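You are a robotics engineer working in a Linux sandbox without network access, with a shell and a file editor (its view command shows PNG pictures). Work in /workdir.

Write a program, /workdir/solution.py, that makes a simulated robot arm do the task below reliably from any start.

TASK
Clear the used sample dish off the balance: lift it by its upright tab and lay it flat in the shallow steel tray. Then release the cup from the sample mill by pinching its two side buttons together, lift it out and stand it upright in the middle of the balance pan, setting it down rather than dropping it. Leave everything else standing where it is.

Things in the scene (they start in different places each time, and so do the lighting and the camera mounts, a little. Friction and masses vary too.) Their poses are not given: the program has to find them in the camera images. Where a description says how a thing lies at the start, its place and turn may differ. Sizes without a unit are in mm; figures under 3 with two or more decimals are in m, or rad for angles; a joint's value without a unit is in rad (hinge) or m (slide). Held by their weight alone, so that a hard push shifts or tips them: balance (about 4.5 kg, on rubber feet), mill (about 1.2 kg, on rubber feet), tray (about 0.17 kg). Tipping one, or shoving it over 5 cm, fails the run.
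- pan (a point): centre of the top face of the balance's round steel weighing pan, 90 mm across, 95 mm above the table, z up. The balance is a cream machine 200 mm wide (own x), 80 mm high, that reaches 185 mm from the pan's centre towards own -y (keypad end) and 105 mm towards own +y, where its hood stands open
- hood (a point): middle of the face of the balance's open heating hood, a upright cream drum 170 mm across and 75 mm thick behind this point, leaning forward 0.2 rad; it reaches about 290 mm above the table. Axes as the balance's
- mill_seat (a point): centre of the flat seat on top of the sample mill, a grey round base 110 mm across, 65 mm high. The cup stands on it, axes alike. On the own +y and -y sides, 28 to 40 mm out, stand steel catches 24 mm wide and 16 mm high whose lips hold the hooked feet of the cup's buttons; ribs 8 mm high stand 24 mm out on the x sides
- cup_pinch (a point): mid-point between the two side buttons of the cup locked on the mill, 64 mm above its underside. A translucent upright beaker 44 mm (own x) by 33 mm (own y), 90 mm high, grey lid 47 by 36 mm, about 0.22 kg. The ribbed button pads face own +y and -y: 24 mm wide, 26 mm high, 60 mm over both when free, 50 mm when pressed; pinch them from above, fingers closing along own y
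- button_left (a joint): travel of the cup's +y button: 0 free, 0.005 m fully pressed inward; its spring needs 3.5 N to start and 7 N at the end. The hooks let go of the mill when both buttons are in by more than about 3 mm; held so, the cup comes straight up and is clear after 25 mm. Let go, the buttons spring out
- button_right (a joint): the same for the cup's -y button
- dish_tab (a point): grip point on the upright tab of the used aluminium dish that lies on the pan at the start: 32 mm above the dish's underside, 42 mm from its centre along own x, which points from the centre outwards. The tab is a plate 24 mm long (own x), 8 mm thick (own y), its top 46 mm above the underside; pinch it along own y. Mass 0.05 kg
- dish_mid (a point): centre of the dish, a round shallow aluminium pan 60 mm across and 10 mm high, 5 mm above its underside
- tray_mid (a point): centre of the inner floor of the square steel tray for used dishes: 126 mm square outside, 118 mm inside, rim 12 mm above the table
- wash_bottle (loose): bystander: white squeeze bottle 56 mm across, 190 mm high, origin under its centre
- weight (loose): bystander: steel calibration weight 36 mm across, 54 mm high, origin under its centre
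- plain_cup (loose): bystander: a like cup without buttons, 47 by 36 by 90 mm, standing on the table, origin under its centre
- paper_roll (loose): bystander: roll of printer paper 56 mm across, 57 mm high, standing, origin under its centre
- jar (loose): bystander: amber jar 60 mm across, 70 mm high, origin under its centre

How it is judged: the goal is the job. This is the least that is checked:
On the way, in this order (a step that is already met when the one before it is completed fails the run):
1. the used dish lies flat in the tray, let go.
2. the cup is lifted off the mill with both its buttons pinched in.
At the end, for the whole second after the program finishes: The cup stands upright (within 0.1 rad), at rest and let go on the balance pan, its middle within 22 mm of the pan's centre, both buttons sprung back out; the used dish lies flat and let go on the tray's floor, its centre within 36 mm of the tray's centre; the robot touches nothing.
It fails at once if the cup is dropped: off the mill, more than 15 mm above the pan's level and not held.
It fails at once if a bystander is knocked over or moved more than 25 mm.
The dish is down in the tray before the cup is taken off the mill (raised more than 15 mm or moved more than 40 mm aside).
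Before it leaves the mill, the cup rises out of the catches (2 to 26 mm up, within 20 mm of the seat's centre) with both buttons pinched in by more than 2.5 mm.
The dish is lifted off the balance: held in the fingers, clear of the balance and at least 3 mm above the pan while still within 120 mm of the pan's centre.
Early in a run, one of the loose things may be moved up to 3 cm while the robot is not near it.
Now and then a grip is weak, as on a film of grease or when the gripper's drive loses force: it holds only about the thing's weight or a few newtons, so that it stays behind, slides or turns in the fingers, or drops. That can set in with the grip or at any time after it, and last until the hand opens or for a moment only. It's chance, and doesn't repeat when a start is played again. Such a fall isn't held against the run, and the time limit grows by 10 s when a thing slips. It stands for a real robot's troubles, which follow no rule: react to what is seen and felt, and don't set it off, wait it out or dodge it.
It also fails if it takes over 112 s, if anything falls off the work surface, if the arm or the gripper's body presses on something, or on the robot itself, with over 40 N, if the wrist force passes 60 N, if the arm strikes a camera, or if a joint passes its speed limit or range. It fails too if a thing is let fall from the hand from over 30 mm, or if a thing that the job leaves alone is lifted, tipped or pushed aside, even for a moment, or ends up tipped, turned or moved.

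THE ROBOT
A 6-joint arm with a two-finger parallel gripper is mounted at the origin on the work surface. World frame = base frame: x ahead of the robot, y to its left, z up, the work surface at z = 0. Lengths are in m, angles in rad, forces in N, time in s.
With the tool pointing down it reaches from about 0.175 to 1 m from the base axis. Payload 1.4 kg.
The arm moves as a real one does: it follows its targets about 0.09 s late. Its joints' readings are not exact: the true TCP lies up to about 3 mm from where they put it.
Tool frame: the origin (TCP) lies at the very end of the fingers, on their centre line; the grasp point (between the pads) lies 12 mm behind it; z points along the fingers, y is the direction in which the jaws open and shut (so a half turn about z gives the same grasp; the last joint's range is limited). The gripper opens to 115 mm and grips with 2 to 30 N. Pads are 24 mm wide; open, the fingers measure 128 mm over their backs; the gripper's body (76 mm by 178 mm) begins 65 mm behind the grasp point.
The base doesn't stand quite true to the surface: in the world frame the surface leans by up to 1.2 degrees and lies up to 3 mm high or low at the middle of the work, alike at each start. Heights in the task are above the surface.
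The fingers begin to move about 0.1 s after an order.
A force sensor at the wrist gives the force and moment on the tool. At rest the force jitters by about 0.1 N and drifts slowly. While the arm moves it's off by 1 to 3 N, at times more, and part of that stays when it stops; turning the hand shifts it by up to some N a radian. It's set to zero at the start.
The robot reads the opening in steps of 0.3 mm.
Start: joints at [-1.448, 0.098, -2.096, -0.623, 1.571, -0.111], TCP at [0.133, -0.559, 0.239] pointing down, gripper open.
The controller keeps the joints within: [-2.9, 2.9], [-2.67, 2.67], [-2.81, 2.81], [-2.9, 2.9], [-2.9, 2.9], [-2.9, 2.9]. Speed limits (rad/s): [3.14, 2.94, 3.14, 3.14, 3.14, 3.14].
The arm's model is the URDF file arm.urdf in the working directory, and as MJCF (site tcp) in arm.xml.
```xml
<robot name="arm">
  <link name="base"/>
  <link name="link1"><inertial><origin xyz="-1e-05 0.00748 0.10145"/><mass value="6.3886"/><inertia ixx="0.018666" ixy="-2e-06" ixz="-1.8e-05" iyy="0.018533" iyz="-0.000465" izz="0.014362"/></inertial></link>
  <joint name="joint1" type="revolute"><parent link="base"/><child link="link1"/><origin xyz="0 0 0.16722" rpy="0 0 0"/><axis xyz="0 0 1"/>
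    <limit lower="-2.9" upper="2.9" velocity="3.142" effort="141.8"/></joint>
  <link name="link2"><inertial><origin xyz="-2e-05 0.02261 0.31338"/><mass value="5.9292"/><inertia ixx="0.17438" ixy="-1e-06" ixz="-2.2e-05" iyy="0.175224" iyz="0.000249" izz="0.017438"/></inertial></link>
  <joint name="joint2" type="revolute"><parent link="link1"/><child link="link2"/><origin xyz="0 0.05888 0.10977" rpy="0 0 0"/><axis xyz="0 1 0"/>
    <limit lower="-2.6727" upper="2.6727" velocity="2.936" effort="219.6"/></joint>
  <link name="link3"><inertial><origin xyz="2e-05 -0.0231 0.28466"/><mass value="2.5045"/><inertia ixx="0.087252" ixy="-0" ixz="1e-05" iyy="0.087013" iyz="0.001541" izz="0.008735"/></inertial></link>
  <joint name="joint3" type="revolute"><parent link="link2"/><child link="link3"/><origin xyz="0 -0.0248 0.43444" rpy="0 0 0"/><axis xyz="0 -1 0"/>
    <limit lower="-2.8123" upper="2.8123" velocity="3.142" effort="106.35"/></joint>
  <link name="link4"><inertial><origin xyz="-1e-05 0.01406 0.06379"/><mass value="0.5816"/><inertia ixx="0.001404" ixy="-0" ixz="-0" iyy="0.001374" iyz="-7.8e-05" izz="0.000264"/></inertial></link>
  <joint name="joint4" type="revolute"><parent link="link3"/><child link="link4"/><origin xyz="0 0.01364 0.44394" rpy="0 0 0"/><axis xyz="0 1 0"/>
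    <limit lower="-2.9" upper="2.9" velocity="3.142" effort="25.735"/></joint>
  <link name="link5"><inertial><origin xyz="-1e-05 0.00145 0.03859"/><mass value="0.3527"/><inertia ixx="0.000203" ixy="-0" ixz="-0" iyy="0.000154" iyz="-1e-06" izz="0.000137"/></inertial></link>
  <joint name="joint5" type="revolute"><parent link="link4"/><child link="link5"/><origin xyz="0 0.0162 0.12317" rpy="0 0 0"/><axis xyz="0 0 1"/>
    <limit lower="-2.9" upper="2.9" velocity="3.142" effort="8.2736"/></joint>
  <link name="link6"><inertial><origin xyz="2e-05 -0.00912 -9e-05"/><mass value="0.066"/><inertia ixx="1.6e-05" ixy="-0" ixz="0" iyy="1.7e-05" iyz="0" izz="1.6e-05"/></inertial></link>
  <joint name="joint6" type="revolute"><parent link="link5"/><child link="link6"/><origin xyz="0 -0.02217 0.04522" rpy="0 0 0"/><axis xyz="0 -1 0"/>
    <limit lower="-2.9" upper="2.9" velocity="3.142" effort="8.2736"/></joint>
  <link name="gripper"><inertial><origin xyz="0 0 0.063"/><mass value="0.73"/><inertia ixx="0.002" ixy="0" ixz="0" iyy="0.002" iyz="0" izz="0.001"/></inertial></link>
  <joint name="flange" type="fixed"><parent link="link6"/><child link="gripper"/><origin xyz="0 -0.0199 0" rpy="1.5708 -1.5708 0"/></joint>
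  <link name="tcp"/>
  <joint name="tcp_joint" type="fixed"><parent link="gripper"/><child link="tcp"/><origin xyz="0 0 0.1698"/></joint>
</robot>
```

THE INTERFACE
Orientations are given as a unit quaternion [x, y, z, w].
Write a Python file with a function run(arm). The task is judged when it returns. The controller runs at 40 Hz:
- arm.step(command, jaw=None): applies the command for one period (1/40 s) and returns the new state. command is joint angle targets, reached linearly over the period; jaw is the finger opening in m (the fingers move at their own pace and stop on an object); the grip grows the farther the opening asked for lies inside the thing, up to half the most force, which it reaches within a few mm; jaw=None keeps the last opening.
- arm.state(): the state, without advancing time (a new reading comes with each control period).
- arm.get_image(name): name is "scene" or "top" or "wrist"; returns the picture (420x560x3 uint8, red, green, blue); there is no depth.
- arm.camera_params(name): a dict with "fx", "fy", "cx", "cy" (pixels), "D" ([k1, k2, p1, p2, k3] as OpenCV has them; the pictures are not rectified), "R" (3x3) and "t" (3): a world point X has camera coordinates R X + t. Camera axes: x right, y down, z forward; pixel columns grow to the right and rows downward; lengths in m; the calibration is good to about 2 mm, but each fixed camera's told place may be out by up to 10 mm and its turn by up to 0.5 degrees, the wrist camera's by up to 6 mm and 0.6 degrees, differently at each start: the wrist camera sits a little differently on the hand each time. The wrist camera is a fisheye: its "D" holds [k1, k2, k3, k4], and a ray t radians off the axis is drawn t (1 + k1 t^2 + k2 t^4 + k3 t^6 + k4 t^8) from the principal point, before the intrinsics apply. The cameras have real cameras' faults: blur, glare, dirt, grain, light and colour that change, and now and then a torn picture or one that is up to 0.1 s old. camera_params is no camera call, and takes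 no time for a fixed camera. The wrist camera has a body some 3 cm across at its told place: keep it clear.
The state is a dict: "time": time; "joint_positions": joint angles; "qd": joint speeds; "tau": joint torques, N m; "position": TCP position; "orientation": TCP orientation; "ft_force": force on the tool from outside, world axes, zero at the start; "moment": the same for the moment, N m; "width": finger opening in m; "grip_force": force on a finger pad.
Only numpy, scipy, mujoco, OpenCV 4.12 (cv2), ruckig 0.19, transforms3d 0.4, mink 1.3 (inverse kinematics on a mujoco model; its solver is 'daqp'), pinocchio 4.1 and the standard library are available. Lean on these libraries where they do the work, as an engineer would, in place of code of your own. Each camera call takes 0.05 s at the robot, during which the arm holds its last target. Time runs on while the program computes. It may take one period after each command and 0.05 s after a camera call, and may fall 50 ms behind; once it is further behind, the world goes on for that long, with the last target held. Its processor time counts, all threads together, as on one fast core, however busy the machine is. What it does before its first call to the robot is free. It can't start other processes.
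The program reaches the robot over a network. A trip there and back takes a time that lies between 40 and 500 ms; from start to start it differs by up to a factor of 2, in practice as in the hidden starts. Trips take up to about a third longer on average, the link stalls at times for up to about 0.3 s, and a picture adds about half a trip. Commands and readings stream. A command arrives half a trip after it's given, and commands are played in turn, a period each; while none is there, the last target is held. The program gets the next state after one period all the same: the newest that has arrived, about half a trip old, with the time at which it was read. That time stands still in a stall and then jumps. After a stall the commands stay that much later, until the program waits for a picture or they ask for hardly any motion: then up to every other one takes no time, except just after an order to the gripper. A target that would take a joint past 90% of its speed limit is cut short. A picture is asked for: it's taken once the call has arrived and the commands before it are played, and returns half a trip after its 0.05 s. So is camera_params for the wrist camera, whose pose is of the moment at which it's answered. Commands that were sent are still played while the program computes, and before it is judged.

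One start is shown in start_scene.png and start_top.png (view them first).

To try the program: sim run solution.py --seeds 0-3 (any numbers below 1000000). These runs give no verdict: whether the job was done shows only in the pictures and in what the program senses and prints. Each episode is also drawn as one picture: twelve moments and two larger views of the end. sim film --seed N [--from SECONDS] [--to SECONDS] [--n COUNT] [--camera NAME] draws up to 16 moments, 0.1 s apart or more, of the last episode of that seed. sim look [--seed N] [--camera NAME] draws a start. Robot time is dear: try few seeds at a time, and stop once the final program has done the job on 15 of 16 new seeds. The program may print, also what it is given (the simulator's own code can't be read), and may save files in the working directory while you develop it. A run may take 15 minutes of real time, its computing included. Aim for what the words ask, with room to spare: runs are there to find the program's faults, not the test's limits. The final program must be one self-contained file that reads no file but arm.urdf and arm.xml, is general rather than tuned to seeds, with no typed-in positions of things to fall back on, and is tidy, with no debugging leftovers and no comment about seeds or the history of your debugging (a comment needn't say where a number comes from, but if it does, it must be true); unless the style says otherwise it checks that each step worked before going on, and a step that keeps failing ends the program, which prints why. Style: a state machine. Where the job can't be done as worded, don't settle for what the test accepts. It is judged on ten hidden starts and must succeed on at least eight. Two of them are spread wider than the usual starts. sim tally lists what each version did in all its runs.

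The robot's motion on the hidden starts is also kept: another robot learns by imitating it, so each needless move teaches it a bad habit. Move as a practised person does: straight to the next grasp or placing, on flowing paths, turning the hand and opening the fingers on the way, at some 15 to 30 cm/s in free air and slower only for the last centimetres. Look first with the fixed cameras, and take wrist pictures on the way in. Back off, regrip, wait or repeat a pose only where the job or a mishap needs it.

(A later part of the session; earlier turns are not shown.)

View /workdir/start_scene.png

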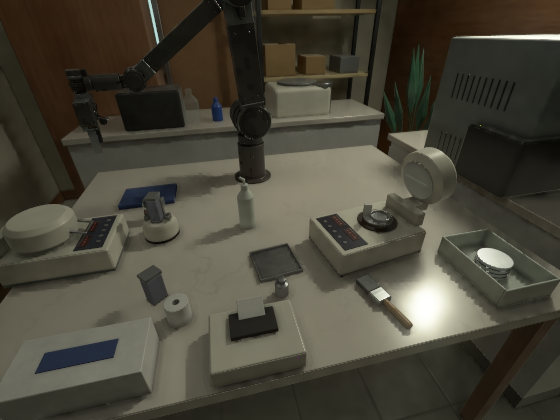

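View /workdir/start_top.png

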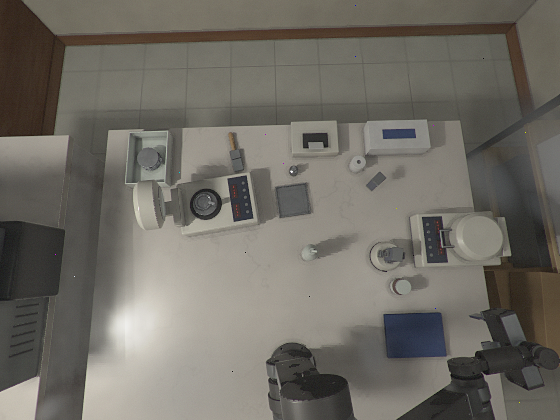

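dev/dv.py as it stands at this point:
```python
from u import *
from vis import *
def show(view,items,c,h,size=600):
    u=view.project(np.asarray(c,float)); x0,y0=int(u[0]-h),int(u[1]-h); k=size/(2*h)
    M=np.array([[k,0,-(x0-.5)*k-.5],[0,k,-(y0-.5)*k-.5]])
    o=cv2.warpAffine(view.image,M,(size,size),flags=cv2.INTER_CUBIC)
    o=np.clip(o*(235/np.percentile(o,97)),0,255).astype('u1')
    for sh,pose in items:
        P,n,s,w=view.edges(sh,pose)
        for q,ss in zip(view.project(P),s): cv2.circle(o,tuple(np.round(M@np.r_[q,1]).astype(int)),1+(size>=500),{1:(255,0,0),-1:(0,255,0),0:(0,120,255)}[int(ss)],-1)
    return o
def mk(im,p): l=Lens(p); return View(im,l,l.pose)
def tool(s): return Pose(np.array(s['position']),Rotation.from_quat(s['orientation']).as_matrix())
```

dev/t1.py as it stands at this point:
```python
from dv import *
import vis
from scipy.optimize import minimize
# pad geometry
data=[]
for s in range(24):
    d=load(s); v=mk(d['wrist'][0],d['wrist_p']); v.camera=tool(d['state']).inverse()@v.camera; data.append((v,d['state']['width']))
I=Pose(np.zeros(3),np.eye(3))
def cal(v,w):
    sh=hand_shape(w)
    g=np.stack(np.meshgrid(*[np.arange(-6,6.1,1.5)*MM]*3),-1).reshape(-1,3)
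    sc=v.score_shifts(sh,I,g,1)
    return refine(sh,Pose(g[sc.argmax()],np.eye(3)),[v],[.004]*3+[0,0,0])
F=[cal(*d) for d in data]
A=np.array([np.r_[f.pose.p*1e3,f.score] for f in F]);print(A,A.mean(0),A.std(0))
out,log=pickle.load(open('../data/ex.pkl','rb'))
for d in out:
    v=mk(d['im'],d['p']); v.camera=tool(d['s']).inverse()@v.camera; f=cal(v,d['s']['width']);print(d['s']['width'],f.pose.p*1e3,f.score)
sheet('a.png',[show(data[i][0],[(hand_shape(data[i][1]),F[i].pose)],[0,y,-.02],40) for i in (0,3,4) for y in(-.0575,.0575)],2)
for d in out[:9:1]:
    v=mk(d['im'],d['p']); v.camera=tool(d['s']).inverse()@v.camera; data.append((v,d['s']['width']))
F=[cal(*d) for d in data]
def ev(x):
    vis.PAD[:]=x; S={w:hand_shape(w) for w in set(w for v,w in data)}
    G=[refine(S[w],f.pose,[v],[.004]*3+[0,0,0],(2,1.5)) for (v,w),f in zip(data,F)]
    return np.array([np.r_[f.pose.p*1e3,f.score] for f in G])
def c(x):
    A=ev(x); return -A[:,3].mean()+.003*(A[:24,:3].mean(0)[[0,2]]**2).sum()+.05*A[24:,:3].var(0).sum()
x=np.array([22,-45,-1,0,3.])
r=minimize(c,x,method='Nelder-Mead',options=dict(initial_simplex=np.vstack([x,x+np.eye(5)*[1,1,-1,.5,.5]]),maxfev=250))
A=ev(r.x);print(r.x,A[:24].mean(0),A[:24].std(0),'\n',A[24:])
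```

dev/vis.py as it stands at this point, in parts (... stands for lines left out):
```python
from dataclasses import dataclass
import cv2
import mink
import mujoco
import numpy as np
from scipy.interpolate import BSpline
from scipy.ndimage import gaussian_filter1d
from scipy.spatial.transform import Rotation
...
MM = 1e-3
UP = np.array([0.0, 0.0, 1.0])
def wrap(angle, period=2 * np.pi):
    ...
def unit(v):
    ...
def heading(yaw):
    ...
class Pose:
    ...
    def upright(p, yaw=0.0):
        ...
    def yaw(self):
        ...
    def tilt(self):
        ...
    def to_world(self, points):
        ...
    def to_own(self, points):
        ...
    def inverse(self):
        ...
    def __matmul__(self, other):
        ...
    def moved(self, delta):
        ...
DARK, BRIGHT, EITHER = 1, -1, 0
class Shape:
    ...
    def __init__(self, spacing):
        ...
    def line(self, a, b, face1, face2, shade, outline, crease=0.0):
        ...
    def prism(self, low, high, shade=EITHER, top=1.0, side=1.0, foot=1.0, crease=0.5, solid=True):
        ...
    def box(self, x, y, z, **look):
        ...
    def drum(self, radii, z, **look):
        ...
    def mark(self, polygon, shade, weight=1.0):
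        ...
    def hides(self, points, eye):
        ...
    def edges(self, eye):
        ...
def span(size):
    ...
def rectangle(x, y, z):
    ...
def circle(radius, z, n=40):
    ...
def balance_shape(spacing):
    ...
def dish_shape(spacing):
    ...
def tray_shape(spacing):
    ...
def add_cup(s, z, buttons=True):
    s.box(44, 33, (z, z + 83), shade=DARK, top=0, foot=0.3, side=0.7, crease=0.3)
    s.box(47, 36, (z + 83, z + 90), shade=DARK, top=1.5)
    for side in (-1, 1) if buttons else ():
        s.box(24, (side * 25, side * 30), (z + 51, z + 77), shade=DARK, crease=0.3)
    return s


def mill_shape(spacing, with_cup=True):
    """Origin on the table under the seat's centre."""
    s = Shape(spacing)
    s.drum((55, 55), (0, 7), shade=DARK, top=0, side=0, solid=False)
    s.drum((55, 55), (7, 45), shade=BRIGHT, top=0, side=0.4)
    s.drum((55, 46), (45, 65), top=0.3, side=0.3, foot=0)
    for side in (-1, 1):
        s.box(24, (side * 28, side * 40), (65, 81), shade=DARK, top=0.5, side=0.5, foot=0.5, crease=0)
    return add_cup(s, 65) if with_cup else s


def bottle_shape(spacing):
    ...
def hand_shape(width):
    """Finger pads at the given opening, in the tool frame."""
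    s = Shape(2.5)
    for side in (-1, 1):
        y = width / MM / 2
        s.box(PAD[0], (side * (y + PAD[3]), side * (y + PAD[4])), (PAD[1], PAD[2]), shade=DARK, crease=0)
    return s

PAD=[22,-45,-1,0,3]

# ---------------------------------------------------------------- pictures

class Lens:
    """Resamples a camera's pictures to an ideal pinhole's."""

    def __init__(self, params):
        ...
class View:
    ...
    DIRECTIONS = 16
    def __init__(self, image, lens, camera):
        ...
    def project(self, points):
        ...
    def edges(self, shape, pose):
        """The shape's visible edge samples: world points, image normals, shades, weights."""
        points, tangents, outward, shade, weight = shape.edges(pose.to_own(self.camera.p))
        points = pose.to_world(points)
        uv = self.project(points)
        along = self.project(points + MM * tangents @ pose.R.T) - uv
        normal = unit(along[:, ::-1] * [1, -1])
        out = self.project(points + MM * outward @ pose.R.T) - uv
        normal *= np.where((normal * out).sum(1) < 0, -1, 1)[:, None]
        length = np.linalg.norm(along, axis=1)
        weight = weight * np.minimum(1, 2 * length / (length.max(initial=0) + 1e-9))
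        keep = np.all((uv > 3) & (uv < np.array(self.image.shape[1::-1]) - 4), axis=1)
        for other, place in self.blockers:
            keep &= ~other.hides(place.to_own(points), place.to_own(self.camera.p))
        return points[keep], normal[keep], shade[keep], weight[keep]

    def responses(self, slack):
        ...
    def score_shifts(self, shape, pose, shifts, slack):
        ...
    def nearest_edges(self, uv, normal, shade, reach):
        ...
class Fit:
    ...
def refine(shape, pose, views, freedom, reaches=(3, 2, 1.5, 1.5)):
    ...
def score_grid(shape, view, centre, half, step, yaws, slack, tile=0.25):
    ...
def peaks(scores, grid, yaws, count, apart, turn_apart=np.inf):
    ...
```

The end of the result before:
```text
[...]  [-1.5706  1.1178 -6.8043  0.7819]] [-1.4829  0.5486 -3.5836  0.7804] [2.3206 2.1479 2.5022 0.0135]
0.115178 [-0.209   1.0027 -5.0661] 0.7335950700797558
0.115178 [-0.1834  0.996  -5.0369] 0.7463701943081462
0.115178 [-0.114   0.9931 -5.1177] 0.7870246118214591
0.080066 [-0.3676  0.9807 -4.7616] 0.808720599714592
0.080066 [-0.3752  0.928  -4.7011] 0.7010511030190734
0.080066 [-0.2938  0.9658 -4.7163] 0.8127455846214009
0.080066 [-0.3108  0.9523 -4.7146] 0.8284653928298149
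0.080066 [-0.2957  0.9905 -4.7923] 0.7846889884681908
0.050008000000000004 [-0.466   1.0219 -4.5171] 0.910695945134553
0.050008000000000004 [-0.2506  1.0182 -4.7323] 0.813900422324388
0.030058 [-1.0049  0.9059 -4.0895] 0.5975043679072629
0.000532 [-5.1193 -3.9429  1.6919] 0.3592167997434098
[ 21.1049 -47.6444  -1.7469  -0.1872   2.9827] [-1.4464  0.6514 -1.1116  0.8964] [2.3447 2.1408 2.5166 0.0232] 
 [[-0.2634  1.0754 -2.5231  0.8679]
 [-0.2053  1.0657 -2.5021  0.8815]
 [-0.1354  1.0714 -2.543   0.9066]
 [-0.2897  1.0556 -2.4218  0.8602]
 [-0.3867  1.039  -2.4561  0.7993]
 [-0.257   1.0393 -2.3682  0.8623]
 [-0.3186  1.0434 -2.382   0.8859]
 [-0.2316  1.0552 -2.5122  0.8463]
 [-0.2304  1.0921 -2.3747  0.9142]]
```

```bash
cd /workdir/dev; sed -i 's/PAD=\[22,-45,-1,0,3\]/PAD=[21,-48,-2,-.2,3]/' vis.py; cat > t2.py <<'E'
from dv import *
out,log=pickle.load(open('../data/ex.pkl','rb'))
V=[]
for d in out:
    v=mk(d['im'],d['p']); T=tool(d['s']); v.camera=Pose(v.camera.p-T.R@np.array([-.25,1.05,-2.6])*MM,v.camera.R); V.append(v)
def find(sh,v,c,yaws,half=.02,fr=[.005,.005,.005,0,0,.1]):
    sc,g=score_grid(sh,v,c,half,.002,yaws,1)
    return max((refine(sh,p.pose,[v],fr) for p in peaks(sc,g,yaws,4,.005,.2)),key=lambda f:f.score)
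ims=[]
def rep(n,i,f): print(n,i,f.pose.p*1e3,round(f.pose.yaw,3),round(f.score,2))
if __name__=='__main__':
  B=balance_shape(4);D=dish_shape(2.5);T=tray_shape(4);M=mill_shape(2.5);Bo=bottle_shape(4)
  for i in (6,7,8,9,10):
    f=find(B,V[i],[.483,.208,0],np.arange(-.1,.1,.02));rep('bal',i,f)
    g=find(D,V[i],f.pose.p+[0,0,.095],np.arange(0,6.28,.08),.014);rep('dish',i,g)
    if i in(6,8,9): ims.append(show(V[i],[(B,f.pose),(D,g.pose)],g.pose.p,70))
  for i in (0,1,2,3,4,5):
    f=find(M,V[i],[.555,-.14,0],np.arange(-1.57,1.57,.08));rep('mill',i,f)
    if i in(0,3,4): ims.append(show(V[i],[(M,f.pose)],f.pose.p+[0,0,.1],65))
  for i in (0,1,2,3):
    f=find(T,V[i],[.475,-.36,0],np.arange(-.3,.3,.04));rep('tray',i,f)
    if i in(1,): ims.append(show(V[i],[(T,f.pose)],f.pose.p,55))
  for i in (0,2,5,6,8):
    f=find(Bo,V[i],[.455,-.085,0],[0],fr=[.005,.005,0,0,0,0]);rep('bot',i,f)
    if i in(0,8): ims.append(show(V[i],[(Bo,f.pose)],f.pose.p+[0,0,.12],90))
  sheet('a.png',ims,3)
E
python t2.py
```

View /workdir/dev/a.png

```text
bal 6 [478.1344 217.2786  -2.1145] 0.039 0.89
dish 6 [480.9219 218.4792  94.3412] 1.988 0.6
bal 7 [479.073  213.9415  -3.7853] 0.039 0.94
dish 7 [481.1332 216.448   90.8754] 1.993 0.75
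bal 8 [480.1346 215.6817  -2.6739] 0.039 0.9
dish 8 [482.0258 217.776   92.6815] 1.985 0.78
bal 9 [482.7755 216.1828  -1.5516] 0.037 0.86
dish 9 [484.1422 218.4412  92.84  ] 1.98 0.76
bal 10 [482.6487 215.9199  -1.4907] 0.036 0.8
dish 10 [483.9647 218.5654  92.9381] 1.983 0.73
mill 0 [ 577.1369 -145.8793   -9.9599] -0.81 0.49
mill 1 [ 577.1594 -146.7624   -6.5523] -0.829 0.48
mill 2 [ 577.2752 -154.0484   -3.9795] -0.838 0.51
mill 3 [ 576.8774 -152.5116   -4.7457] -0.859 0.49
mill 4 [ 576.5664 -153.44      5.142 ] -0.81 0.4
mill 5 [ 575.7756 -155.9427   -3.8158] -0.809 0.48
tray 0 [ 471.2654 -357.9481   -2.8701] -0.002 0.79
tray 1 [ 495.7964 -366.2833   -1.0699] 0.014 0.83
tray 2 [ 494.2848 -359.8972   -7.3596] 0.006 0.77
tray 3 [ 494.8048 -370.6917   -6.2169] 0.013 0.72
bot 0 [455.8345 -85.1002   0.    ] -0.0 0.63
bot 2 [457.8128 -84.9791   0.    ] -0.0 0.69
bot 5 [455.7968 -81.7387   0.    ] -0.0 0.63
bot 6 [457.9664 -83.1947   0.    ] -0.0 0.66
bot 8 [461.0366 -78.8334   0.    ] -0.0 0.52
```

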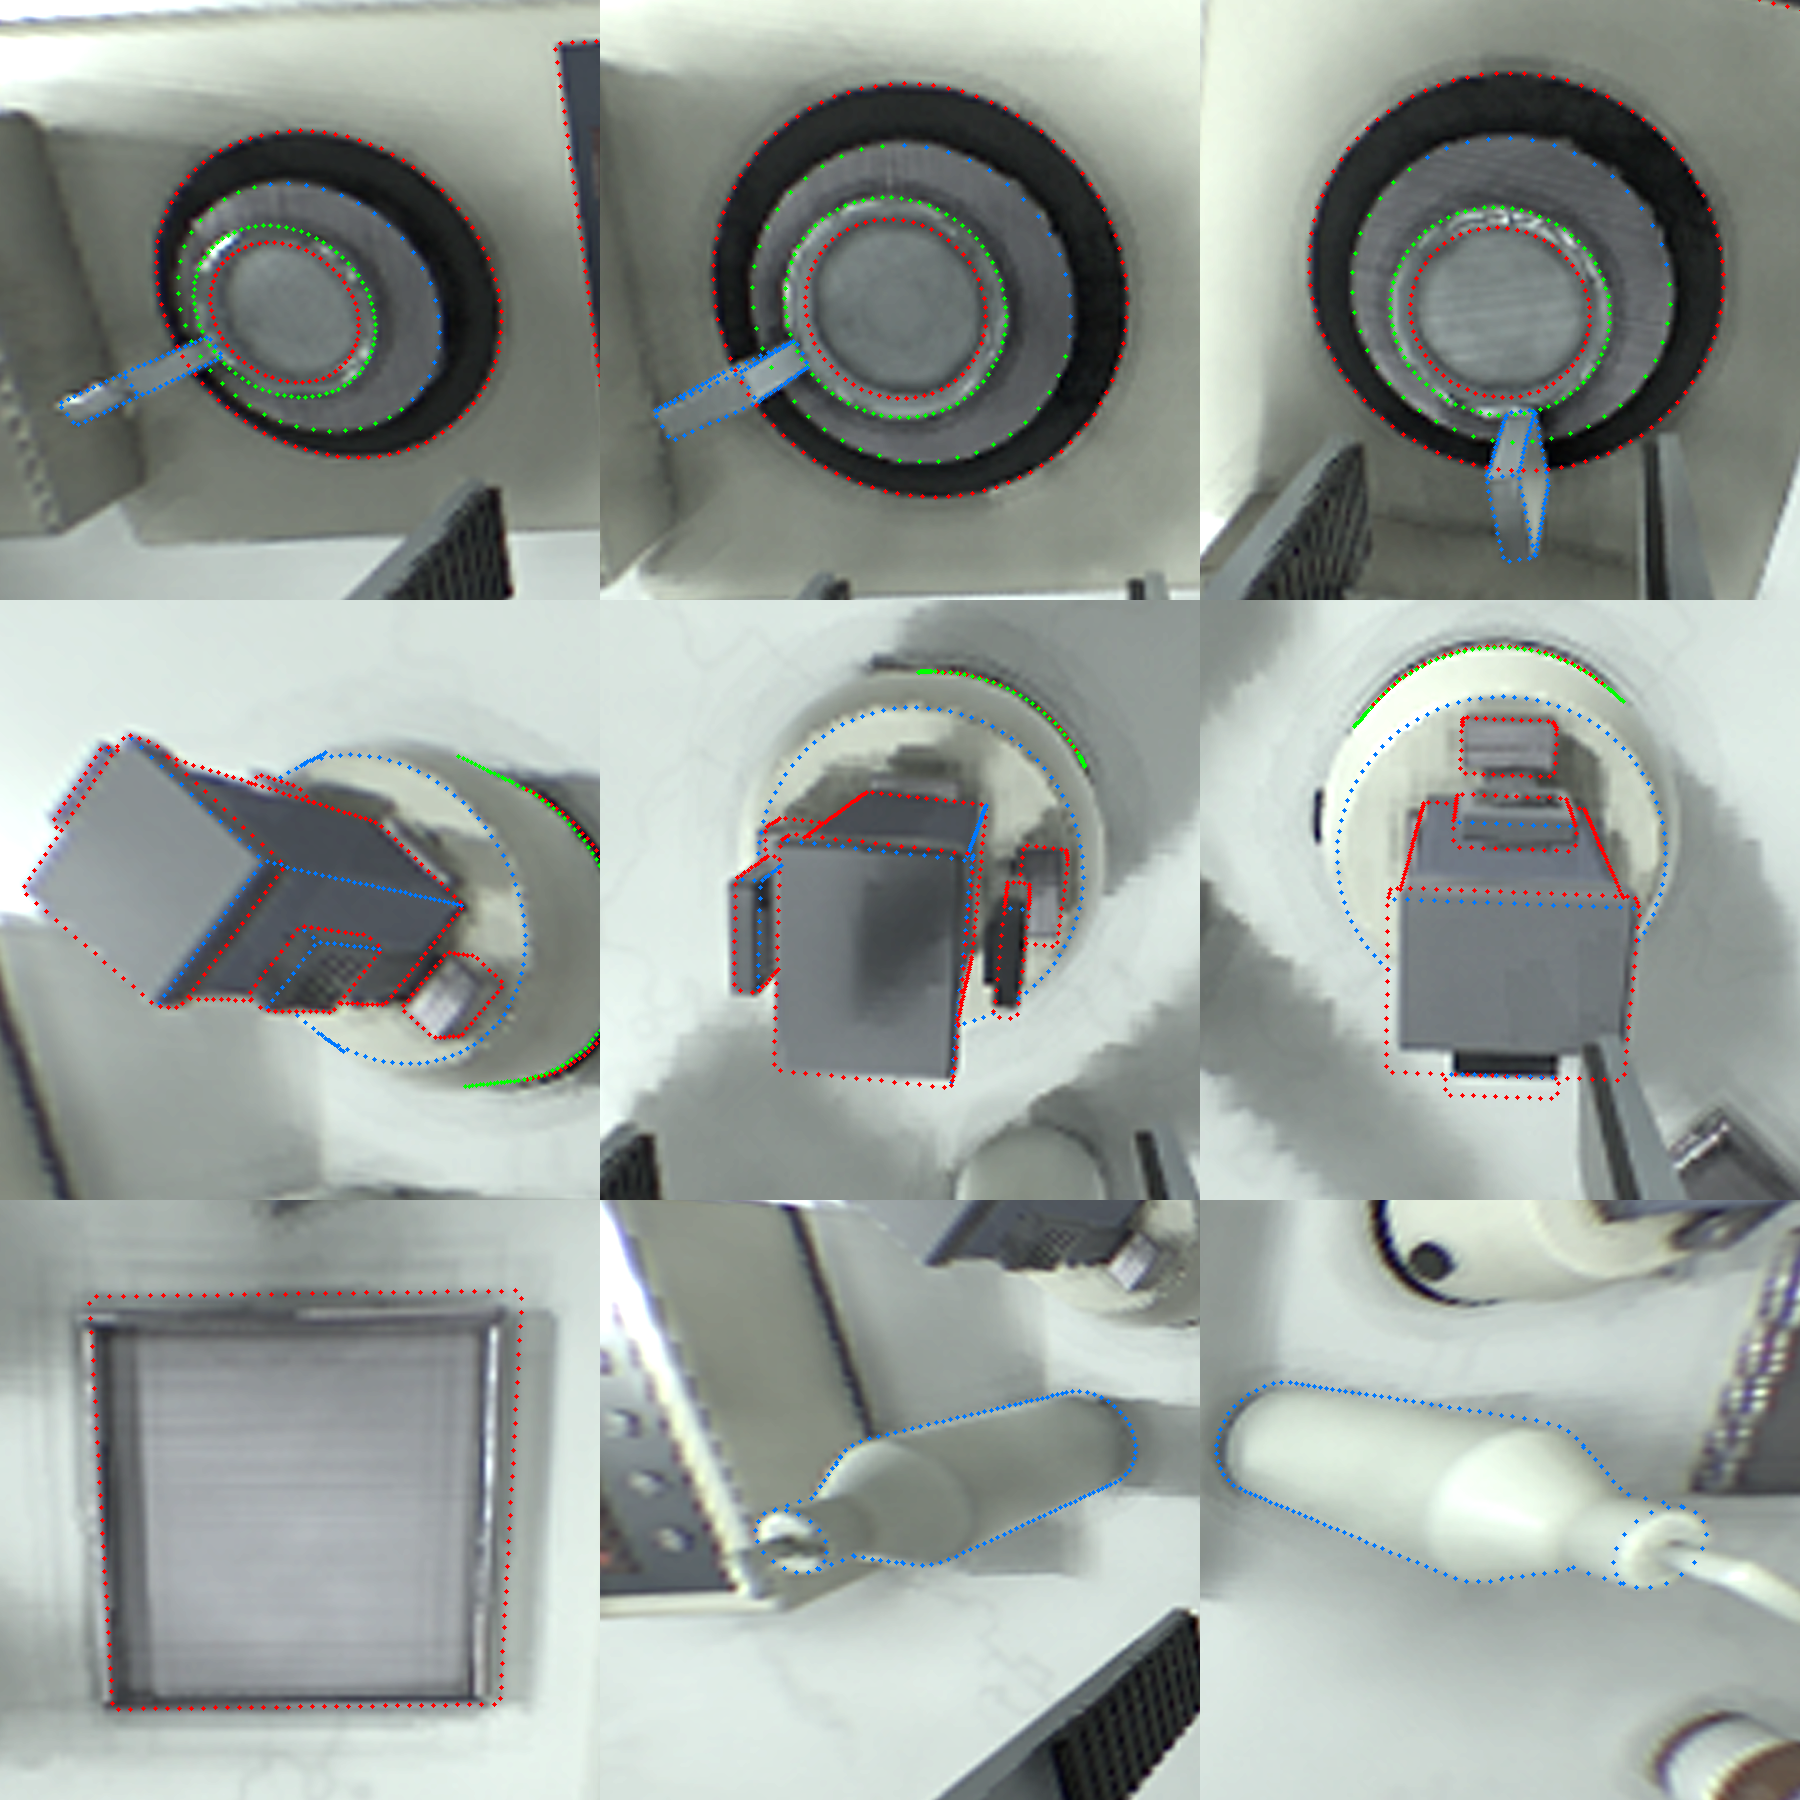

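```bash
cd /workdir/dev; cat > t3.py <<'E'
from t2 import *
from scipy.optimize import minimize
def mill(x):
    s=Shape(2.5);z=65
    s.drum((x[0],x[0]), (x[1], x[2]), shade=DARK, top=0, side=0, solid=False)
    s.drum((x[3],x[3]), (x[2], 45), shade=BRIGHT, top=0, side=0.0)
    for side in (-1, 1):
        s.box(24, (side * x[4], side * 40), (65, 81), shade=DARK, top=0.5, side=0.5, foot=0.5, crease=0)
    s.box(44, 33, (z, z + 83), shade=DARK, top=0, foot=0.3, side=0.7, crease=0.3)
    s.box(47, 36, (z + x[5], z + x[6]), shade=DARK, top=1.5)
    for side in (-1, 1):
        s.box(24, (side * x[7], side * x[8]), (z + 51, z + 77), shade=DARK, crease=0.3)
    return s
x=np.array([55,0,7,55,28,83,90,25,30.])
I=(0,1,2,3,4,5,6,8)
F=[find(mill(x),V[i],[.578,-.152,-.005],np.arange(-1.1,-.5,.04),.012,[.005,.005,.005,.02,.02,.1]) for i in I]
for i,f in zip(I,F): rep('m',i,f)
def ev(x):
    s=mill(x);return [refine(s,f.pose,[V[i]],[.005,.005,.005,.02,.02,.1],(2,1.5,1.5)) for i,f in zip(I,F)]
for it in range(2):
  for k in range(len(x)):
    c=[(np.mean([f.score for f in ev(x+np.eye(9)[k]*d)]),d) for d in np.arange(-3,3.1,.75)]
    x[k]+=max(c)[1]; F=ev(x)
    if it: print(k,x[k],np.array(c)[:,0])
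for i,f in zip(I,F): rep('m',i,f);print(f.pose.R[:2,2],f.pose.to_world([0,0,.129]))
sheet('a.png',[show(V[i],[(mill(x),f.pose)],f.pose.p+[0,0,.08],70) for i,f in list(zip(I,F))[1:7]],3)
E
python t3.py
```

View /workdir/dev/a.png

```text
m 0 [ 576.9229 -145.6501   -9.9781] -0.827 0.49
m 1 [ 577.1614 -145.5128  -10.7443] -0.83 0.52
m 2 [ 577.8521 -150.9661   -2.8152] -0.823 0.58
m 3 [ 578.3369 -150.9643   -4.4556] -0.831 0.55
m 4 [ 576.4201 -153.6632   -5.0822] -0.821 0.48
m 5 [ 578.3672 -152.1388   -4.3381] -0.808 0.59
m 6 [ 579.541  -156.0019   -7.2629] -0.814 0.54
m 8 [ 582.347  -156.6701   -4.5216] -0.777 0.61
0 57.25 [0.5357 0.5692 0.6043 0.6266 0.6277 0.6104 0.5779 0.551  0.5587]
1 3.0 [0.5984 0.6051 0.6135 0.622  0.6273 0.6307 0.632  0.6309 0.6277]
2 7.75 [0.6097 0.6167 0.6239 0.629  0.6324 0.6327 0.6308 0.6256 0.6184]
3 54.25 [0.5211 0.5414 0.5906 0.6208 0.6323 0.6226 0.5931 0.5483 0.5284]
4 25.75 [0.6275 0.6278 0.6292 0.6322 0.6325 0.6312 0.6291 0.6284 0.6265]
5 80.0 [0.6334 0.6376 0.6382 0.6352 0.6325 0.6293 0.6272 0.6261 0.6244]
6 88.5 [0.6098 0.6178 0.6272 0.636  0.6386 0.6334 0.6227 0.6158 0.6068]
7 25.0 [0.6272 0.6326 0.6317 0.6331 0.6377 0.6379 0.6312 0.6254 0.621 ]
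8 30.0 [0.5871 0.5898 0.6025 0.624  0.6374 0.6345 0.6063 0.586  0.5755]
m 0 [ 576.5852 -146.92    -10.4124] -0.831 0.66
[0.0055 0.018 ] [ 0.5773 -0.1446  0.1186]
m 1 [ 577.0199 -147.3143   -8.348 ] -0.832 0.66
[0.0039 0.0192] [ 0.5775 -0.1448  0.1206]
m 2 [ 578.2173 -151.6961   -0.8825] -0.826 0.62
[-0.0035 -0.0199] [ 0.5778 -0.1543  0.1281]
m 3 [ 578.9443 -151.6976   -5.9727] -0.868 0.61
[-0.0169 -0.0037] [ 0.5768 -0.1522  0.123 ]
m 4 [ 576.9531 -152.8148   -2.5791] -0.809 0.6
[ 0.0063 -0.0097] [ 0.5778 -0.1541  0.1264]
m 5 [ 577.9518 -151.3609   -2.7688] -0.807 0.6
[ 0.0041 -0.013 ] [ 0.5785 -0.153   0.1262]
m 6 [ 579.7242 -154.5687   -7.36  ] -0.823 0.65
[ 0.0009 -0.0267] [ 0.5798 -0.158   0.1216]
m 8 [ 581.864  -156.3385   -4.7486] -0.778 0.69
[-0.0003 -0.0162] [ 0.5818 -0.1584  0.1242]
```

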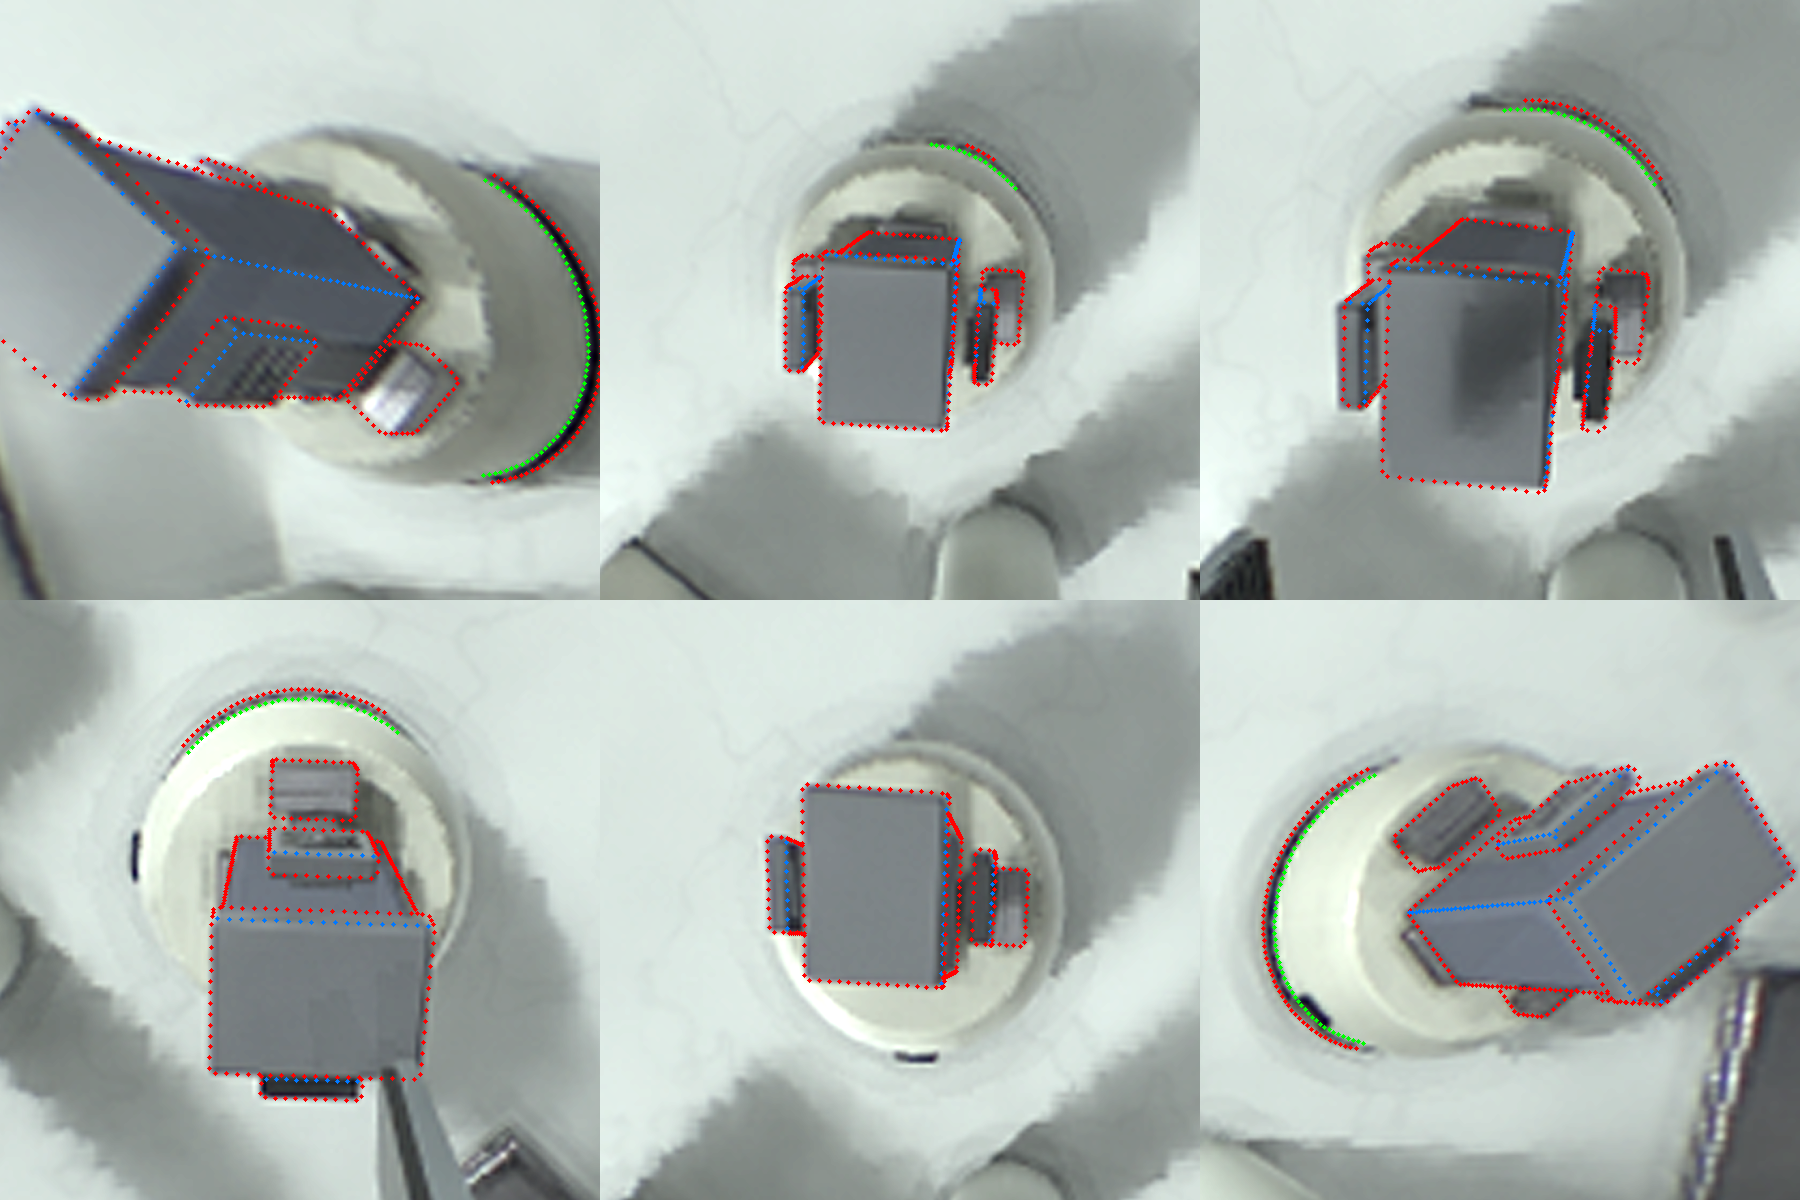

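```bash
cd /workdir/dev; python - <<'E'
s=open('vis.py').read()
s=s.replace("np.minimum(1, 2 * length","np.minimum(1, 1.3 * length")
s=s.replace('''    s.drum((55, 55), (0, 7), shade=DARK, top=0, side=0, solid=False)
    s.drum((55, 55), (7, 45), shade=BRIGHT, top=0, side=0.4)
    s.drum((55, 46), (45, 65), top=0.3, side=0.3, foot=0)''','''    s.drum((57, 57), (2, 8), shade=DARK, top=0, side=0, solid=False)
    s.drum((54.5, 54.5), (8, 45), shade=BRIGHT, top=0, side=0)
    s.drum((54.5, 54.5), (8, 45), top=0.5, side=0.5, foot=0, crease=0, solid=False)''')
s=s.replace("(z + 83, z + 90)","(z + 81, z + 89)").replace("(z, z + 83)","(z, z + 81)")
s+='''

def find_on_table(shape, views, yaws, centre, half, step=0.007, count=4, avoid=()):
    """Finds an upright thing in the fixed cameras, whose told poses may disagree by some cm."""
    slack = np.ones((2 * round(DISAGREEMENT / step) + 1,) * 2, np.uint8)
    maps = []
    for view in views:
        scores, grid = score_grid(shape, view, centre, half, step, yaws, 1)
        maps.append(scores)
    joint = maps[0] + sum(np.stack([cv2.dilate(m, slack) for m in other]) for other in maps[1:])
    for place, radius in avoid:
        joint[:, np.linalg.norm((grid - place)[..., :2], axis=2) < radius] = -1
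    freedom = [0.005, 0.005, 0, 0, 0, 0.1 * (len(yaws) > 1)]
    found = []
    for guess in peaks(joint, grid, yaws, count, 0.02, 0.5):
        fits = [refine(shape, guess.pose, views[:1], freedom, (2, 1.5, 1.5))]
        for view in views[1:]:
            yaw = [fits[0].pose.yaw]
            near = peaks(*score_grid(shape, view, fits[0].pose.p, DISAGREEMENT, 0.004, yaw, 1),
                         yaw, 1, 0)[0]
            fits.append(refine(shape, near.pose, [view], freedom, (2, 1.5)))
        pose = Pose.upright(np.mean([f.pose.p for f in fits], 0), fits[0].pose.yaw)
        found.append((Fit(pose, np.mean([f.score for f in fits])), fits))
    return sorted(found, key=lambda f: -f[0].score)
DISAGREEMENT=.021
'''
open('vis.py','w').write(s)
E
cat > t4.py <<'E'
from dv import *
import time,sys
B=balance_shape(12);T=tray_shape(12);M=mill_shape(9);Bo=bottle_shape(10);D=dish_shape(4)
ims=[]
for s in range(24):
    d=load(s); t0=time.time(); V=[mk(d[n][0],d[n+'_p']) for n in('top','scene')]
    [v.responses(1) for v in V]; ts=[time.time()-t0]; R=[]
    for n,sh,yaws,c,h in [('bal',B,np.arange(-.7,.71,.1),[.5,.2,0],[.25,.25]),('tray',T,np.arange(0,1.57,.157),[.5,-.1,0],[.3,.4]),('mill',M,np.arange(0,3.14,.39),[.5,-.1,0],[.3,.4]),('bot',Bo,[0],[.5,-.1,0],[.3,.4])]:
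        t0=time.time(); r=find_on_table(sh,V,yaws,c,h,avoid=[(x[1][0].pose.p,.07) for x in R]); ts.append(time.time()-t0)
        f,fs=r[0]; o=[x[0].score for x in r if np.linalg.norm(x[0].pose.p-f.pose.p)>.03]
        print(s,n,(f.pose.p[:2]*1e3).round(),round(f.pose.yaw,2),[round(float(x.score),2) for x in fs],'next',round(max(o+[0]),2),((fs[1].pose.p-fs[0].pose.p)[:2]*1e3).round(),end=' | ')
        R.append((sh,fs))
    print(np.round(ts,2))
    for i in (0,1): ims.append(show(V[i],[(sh,fs[i].pose) for sh,fs in R],[.5,-.05,.05],140,450))
sheet('a.png',ims[:16],4);sheet('b.png',ims[16:32],4);sheet('c.png',ims[32:],4)
E
python t4.py
```

```text
0 bal [643. 119.] -0.2 [0.9, 0.8] next 0 [-28.   3.] | 0 tray [ 387. -289.] 1.4 [0.6, 0.56] next 0 [-18.   1.] | 0 mill [ 553. -243.] 0.78 [0.44, 0.55] next 0 [-24.  -2.] | 0 bot [403. -70.] -0.0 [0.61, 0.51] next 0 [-23.   0.] | [0.09 0.23 0.15 0.59 0.06]
1 bal [615. 190.] 0.18 [0.91, 0.78] next 0 [  9. -16.] | 1 tray [ 438. -349.] 0.01 [0.77, 0.49] next 0 [ 24. -17.] | 1 mill [706. -77.] 2.77 [0.47, 0.54] next 0 [ 15. -17.] | 1 bot [429. -74.] -0.0 [0.39, 0.38] next 0.29 [ 20. -18.] | [0.09 0.32 0.21 0.58 0.04]
2 bal [575. 219.] -0.17 [0.95, 0.79] next 0 [-17.   4.] | 2 tray [ 551. -308.] 1.41 [0.72, 0.72] next 0 [-2.  4.] | 2 mill [633. -77.] 1.98 [0.52, 0.61] next 0 [-14.   5.] | 2 bot [ 442. -115.] -0.0 [0.51, 0.57] next 0.36 [-2.  5.] | [0.07 0.2  0.13 0.43 0.04]
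3 bal [484. 214.] 0.03 [0.95, 0.79] next 0 [-0.  5.] | 3 tray [ 479. -360.] 0.01 [0.77, 0.63] next 0 [ 9. 14.] | 3 mill [ 582. -155.] 2.34 [0.53, 0.63] next 0 [2. 9.] | 3 bot [463. -85.] -0.0 [0.6, 0.64] next 0.34 [9. 7.] | [0.07 0.25 0.11 0.43 0.04]
4 bal [543. 297.] -0.18 [0.89, 0.85] next 0 [-17.   7.] | 4 tray [ 566. -324.] -0.01 [0.82, 0.82] next 0 [ 3. -4.] | 4 mill [ 576. -179.] 2.36 [0.56, 0.61] next 0 [-5. -2.] | 4 bot [391. -66.] -0.0 [0.64, 0.62] next 0.36 [-8. -3.] | [0.09 0.25 0.17 0.41 0.04]
5 bal [560. 183.] -0.09 [0.89, 0.87] next 0 [-7. -1.] | 5 tray [ 642. -110.] -0.06 [0.71, 0.67] next 0 [ 3. -8.] | 5 mill [ 538. -256.] 2.02 [0.6, 0.66] next 0 [ 2. -6.] | 5 bot [441. -60.] -0.0 [0.66, 0.66] next 0.3 [-3. -5.] | [0.08 0.33 0.21 0.88 0.07]
6 bal [582. 129.] -0.04 [0.91, 0.86] next 0 [-2.  4.] | 6 tray [ 630. -237.] 0.15 [0.74, 0.69] next 0 [9. 2.] | 6 mill [ 473. -221.] 2.73 [0.47, 0.65] next 0 [3. 1.] | 6 bot [ 436. -101.] -0.0 [0.58, 0.43] next 0 [12.  3.] | [0.12 0.38 0.24 0.83 0.07]
7 bal [515. 283.] -0.1 [0.92, 0.85] next 0 [-12.  12.] | 7 tray [ 412. -318.] 1.49 [0.76, 0.75] next 0 [-5.  7.] | 7 mill [ 654. -126.] 0.78 [0.55, 0.7] next 0 [-9.  7.] | 7 bot [ 448. -115.] -0.0 [0.49, 0.62] next 0.32 [-11.  11.] | [0.11 0.38 0.24 0.85 0.07]
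8 bal [524. 258.] 0.11 [0.95, 0.73] next 0 [8. 1.] | 8 tray [ 654. -218.] 1.47 [0.82, 0.63] next 0 [16.  4.] | 8 mill [ 390. -282.] 2.77 [0.5, 0.49] next 0 [17.  4.] | 8 bot [ 425. -112.] -0.0 [0.54, 0.48] next 0.3 [19.  7.] | [0.09 0.25 0.15 0.57 0.05]
9 bal [601. 173.] 0.1 [0.93, 0.83] next 0 [-24.   0.] | 9 tray [ 478. -227.] 1.39 [0.72, 0.83] next 0 [-7.  4.] | 9 mill [ 391. -360.] 1.11 [0.48, 0.41] next 0 [-7. -0.] | 9 bot [417. -65.] -0.0 [0.33, 0.66] next 0 [-17. -16.] | [0.08 0.26 0.14 0.49 0.04]
10 bal [492. 162.] -0.14 [0.9, 0.81] next 0 [-3.  8.] | 10 tray [ 574. -244.] 1.5 [0.81, 0.78] next 0 [7. 7.] | 10 mill [693. -35.] 0.78 [0.53, 0.65] next 0 [-2.  9.] | 10 bot [426. -98.] -0.0 [0.68, 0.59] next 0.31 [5. 7.] | [0.07 0.22 0.14 0.49 0.04]
11 bal [523. 186.] -0.19 [0.93, 0.76] next 0 [ 1. -5.] | 11 tray [ 525. -201.] 0.01 [0.67, 0.9] next 0 [ 9. -3.] | 11 mill [ 325. -358.] 2.33 [0.52, 0.56] next 0 [ 8. -7.] | 11 bot [392. -87.] -0.0 [0.56, 0.65] next 0.33 [ 7. -6.] | [0.07 0.26 0.13 0.55 0.06]
12 bal [463. 367.] -0.13 [0.92, 0.72] next 0 [ 8. -9.] | 12 tray [ 451. -321.] 0.01 [0.79, 0.65] next 0 [18. -4.] | 12 mill [639. -62.] 2.27 [0.53, 0.65] next 0 [ 7. -4.] | 12 bot [ 486. -102.] -0.0 [0.52, 0.54] next 0.23 [16. -3.] | [0.09 0.34 0.17 0.44 0.04]
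13 bal [523. 265.] -0.1 [0.95, 0.82] next 0 [-16.  -4.] | 13 tray [ 350. -254.] 0.12 [0.69, 0.8] next 0 [-2. -4.] | 13 mill [ 526. -147.] 1.92 [0.51, 0.61] next 0 [-12.  -2.] | 13 bot [ 408. -150.] -0.0 [0.31, 0.4] next 0.32 [21.  1.] | [0.06 0.22 0.13 0.49 0.04]
14 bal [459. 169.] 0.15 [0.93, 0.82] next 0 [-6. -5.] | 14 tray [684. -71.] 1.42 [0.74, 0.58] next 0 [ 1. -5.] | 14 mill [ 573. -334.] 0.75 [0.49, 0.43] next 0 [ 2. -2.] | 14 bot [ 434. -123.] -0.0 [0.51, 0.6] next 0.36 [ 9. -4.] | [0.08 0.25 0.14 0.45 0.04]
15 bal [490. 196.] -0.18 [0.94, 0.78] next 0 [-2. -4.] | 15 tray [ 550. -151.] 0.15 [0.79, 0.7] next 0 [ 6. -6.] | 15 mill [ 361. -272.] 2.73 [0.53, 0.54] next 0 [ 8. -2.] | 15 bot [416. -60.] -0.0 [0.55, 0.64] next 0.29 [12. -5.] | [0.07 0.27 0.2  0.59 0.07]
16 bal [517. 187.] -0.06 [0.92, 0.76] next 0 [14. 12.] | 16 tray [ 460. -299.] 0.07 [0.77, 0.61] next 0 [25. 21.] | 16 mill [ 631. -241.] 0.82 [0.55, 0.48] next 0 [17. 16.] | 16 bot [ 404. -107.] -0.0 [0.36, 0.56] next 0.24 [21. 14.] | [0.09 0.33 0.22 0.66 0.06]
17 bal [582. 276.] -0.06 [0.91, 0.88] next 0 [ 7. -6.] | 17 tray [ 634. -279.] 0.04 [0.94, 0.67] next 0 [ 22. -10.] | 17 mill [ 335. -363.] 0.34 [0.41, 0.47] next 0 [20. -8.] | 17 bot [420. -93.] -0.0 [0.43, 0.54] next 0.28 [20. -8.] | [0.09 0.33 0.22 0.65 0.06]
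18 bal [454. 311.] -0.17 [0.86, 0.75] next 0 [ 6. -0.] | 18 tray [ 676. -126.] 0.1 [0.63, 0.65] next 0 [9. 0.] | 18 mill [ 459. -325.] 0.08 [0.5, 0.4] next 0 [12. -1.] | 18 bot [414. -56.] -0.0 [0.49, 0.67] next 0.29 [21.  1.] | [0.1  0.34 0.21 0.53 0.04]
19 bal [586. 251.] -0.17 [0.89, 0.87] next 0 [-23.  -4.] | 19 tray [ 643. -222.] -0.01 [0.86, 0.78] next 0 [-13.  -9.] | 19 mill [ 444. -360.] -3.11 [0.56, 0.55] next 0 [-16. -12.] | 19 bot [421. -48.] -0.0 [0.49, 0.55] next 0.33 [-16.  -4.] | [0.09 0.34 0.22 0.6  0.04]
20 bal [477. 118.] 0.01 [0.94, 0.81] next 0 [1. 6.] | 20 tray [ 598. -194.] 1.47 [0.66, 0.69] next 0 [2. 6.] | 20 mill [ 367. -340.] 1.17 [0.51, 0.44] next 0 [ 5. 11.] | 20 bot [ 385. -134.] -0.0 [0.52, 0.54] next 0.31 [11.  7.] | [0.09 0.26 0.14 0.42 0.04]
21 bal [466. 269.] -0.17 [0.94, 0.85] next 0 [-25.  -7.] | 21 tray [ 552. -178.] 0.04 [0.79, 0.9] next 0 [-13. -12.] | 21 mill [ 386. -299.] 2.27 [0.51, 0.58] next 0 [-12. -11.] | 21 bot [ 403. -101.] -0.0 [0.52, 0.62] next 0.35 [-13. -10.] | [0.07 0.22 0.12 0.45 0.04]
22 bal [525. 307.] 0.06 [0.95, 0.85] next 0 [-11.   9.] | 22 tray [ 585. -153.] 1.43 [0.48, 0.77] next 0 [ 3. 15.] | 22 mill [ 427. -245.] 0.78 [0.49, 0.6] next 0 [-2. 11.] | 22 bot [ 450. -125.] -0.0 [0.65, 0.45] next 0.26 [16.  5.] | [0.06 0.23 0.14 0.43 0.04]
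23 bal [549. 201.] -0.17 [0.93, 0.84] next 0 [-10.  13.] | 23 tray [ 582. -324.] -0.07 [0.93, 0.77] next 0 [ 3. 13.] | 23 mill [ 549. -131.] 2.39 [0.54, 0.64] next 0 [-4. 12.] | 23 bot [ 411. -108.] -0.0 [0.37, 0.41] next 0.34 [-1. 19.] | [0.07 0.22 0.13 0.51 0.04]
```

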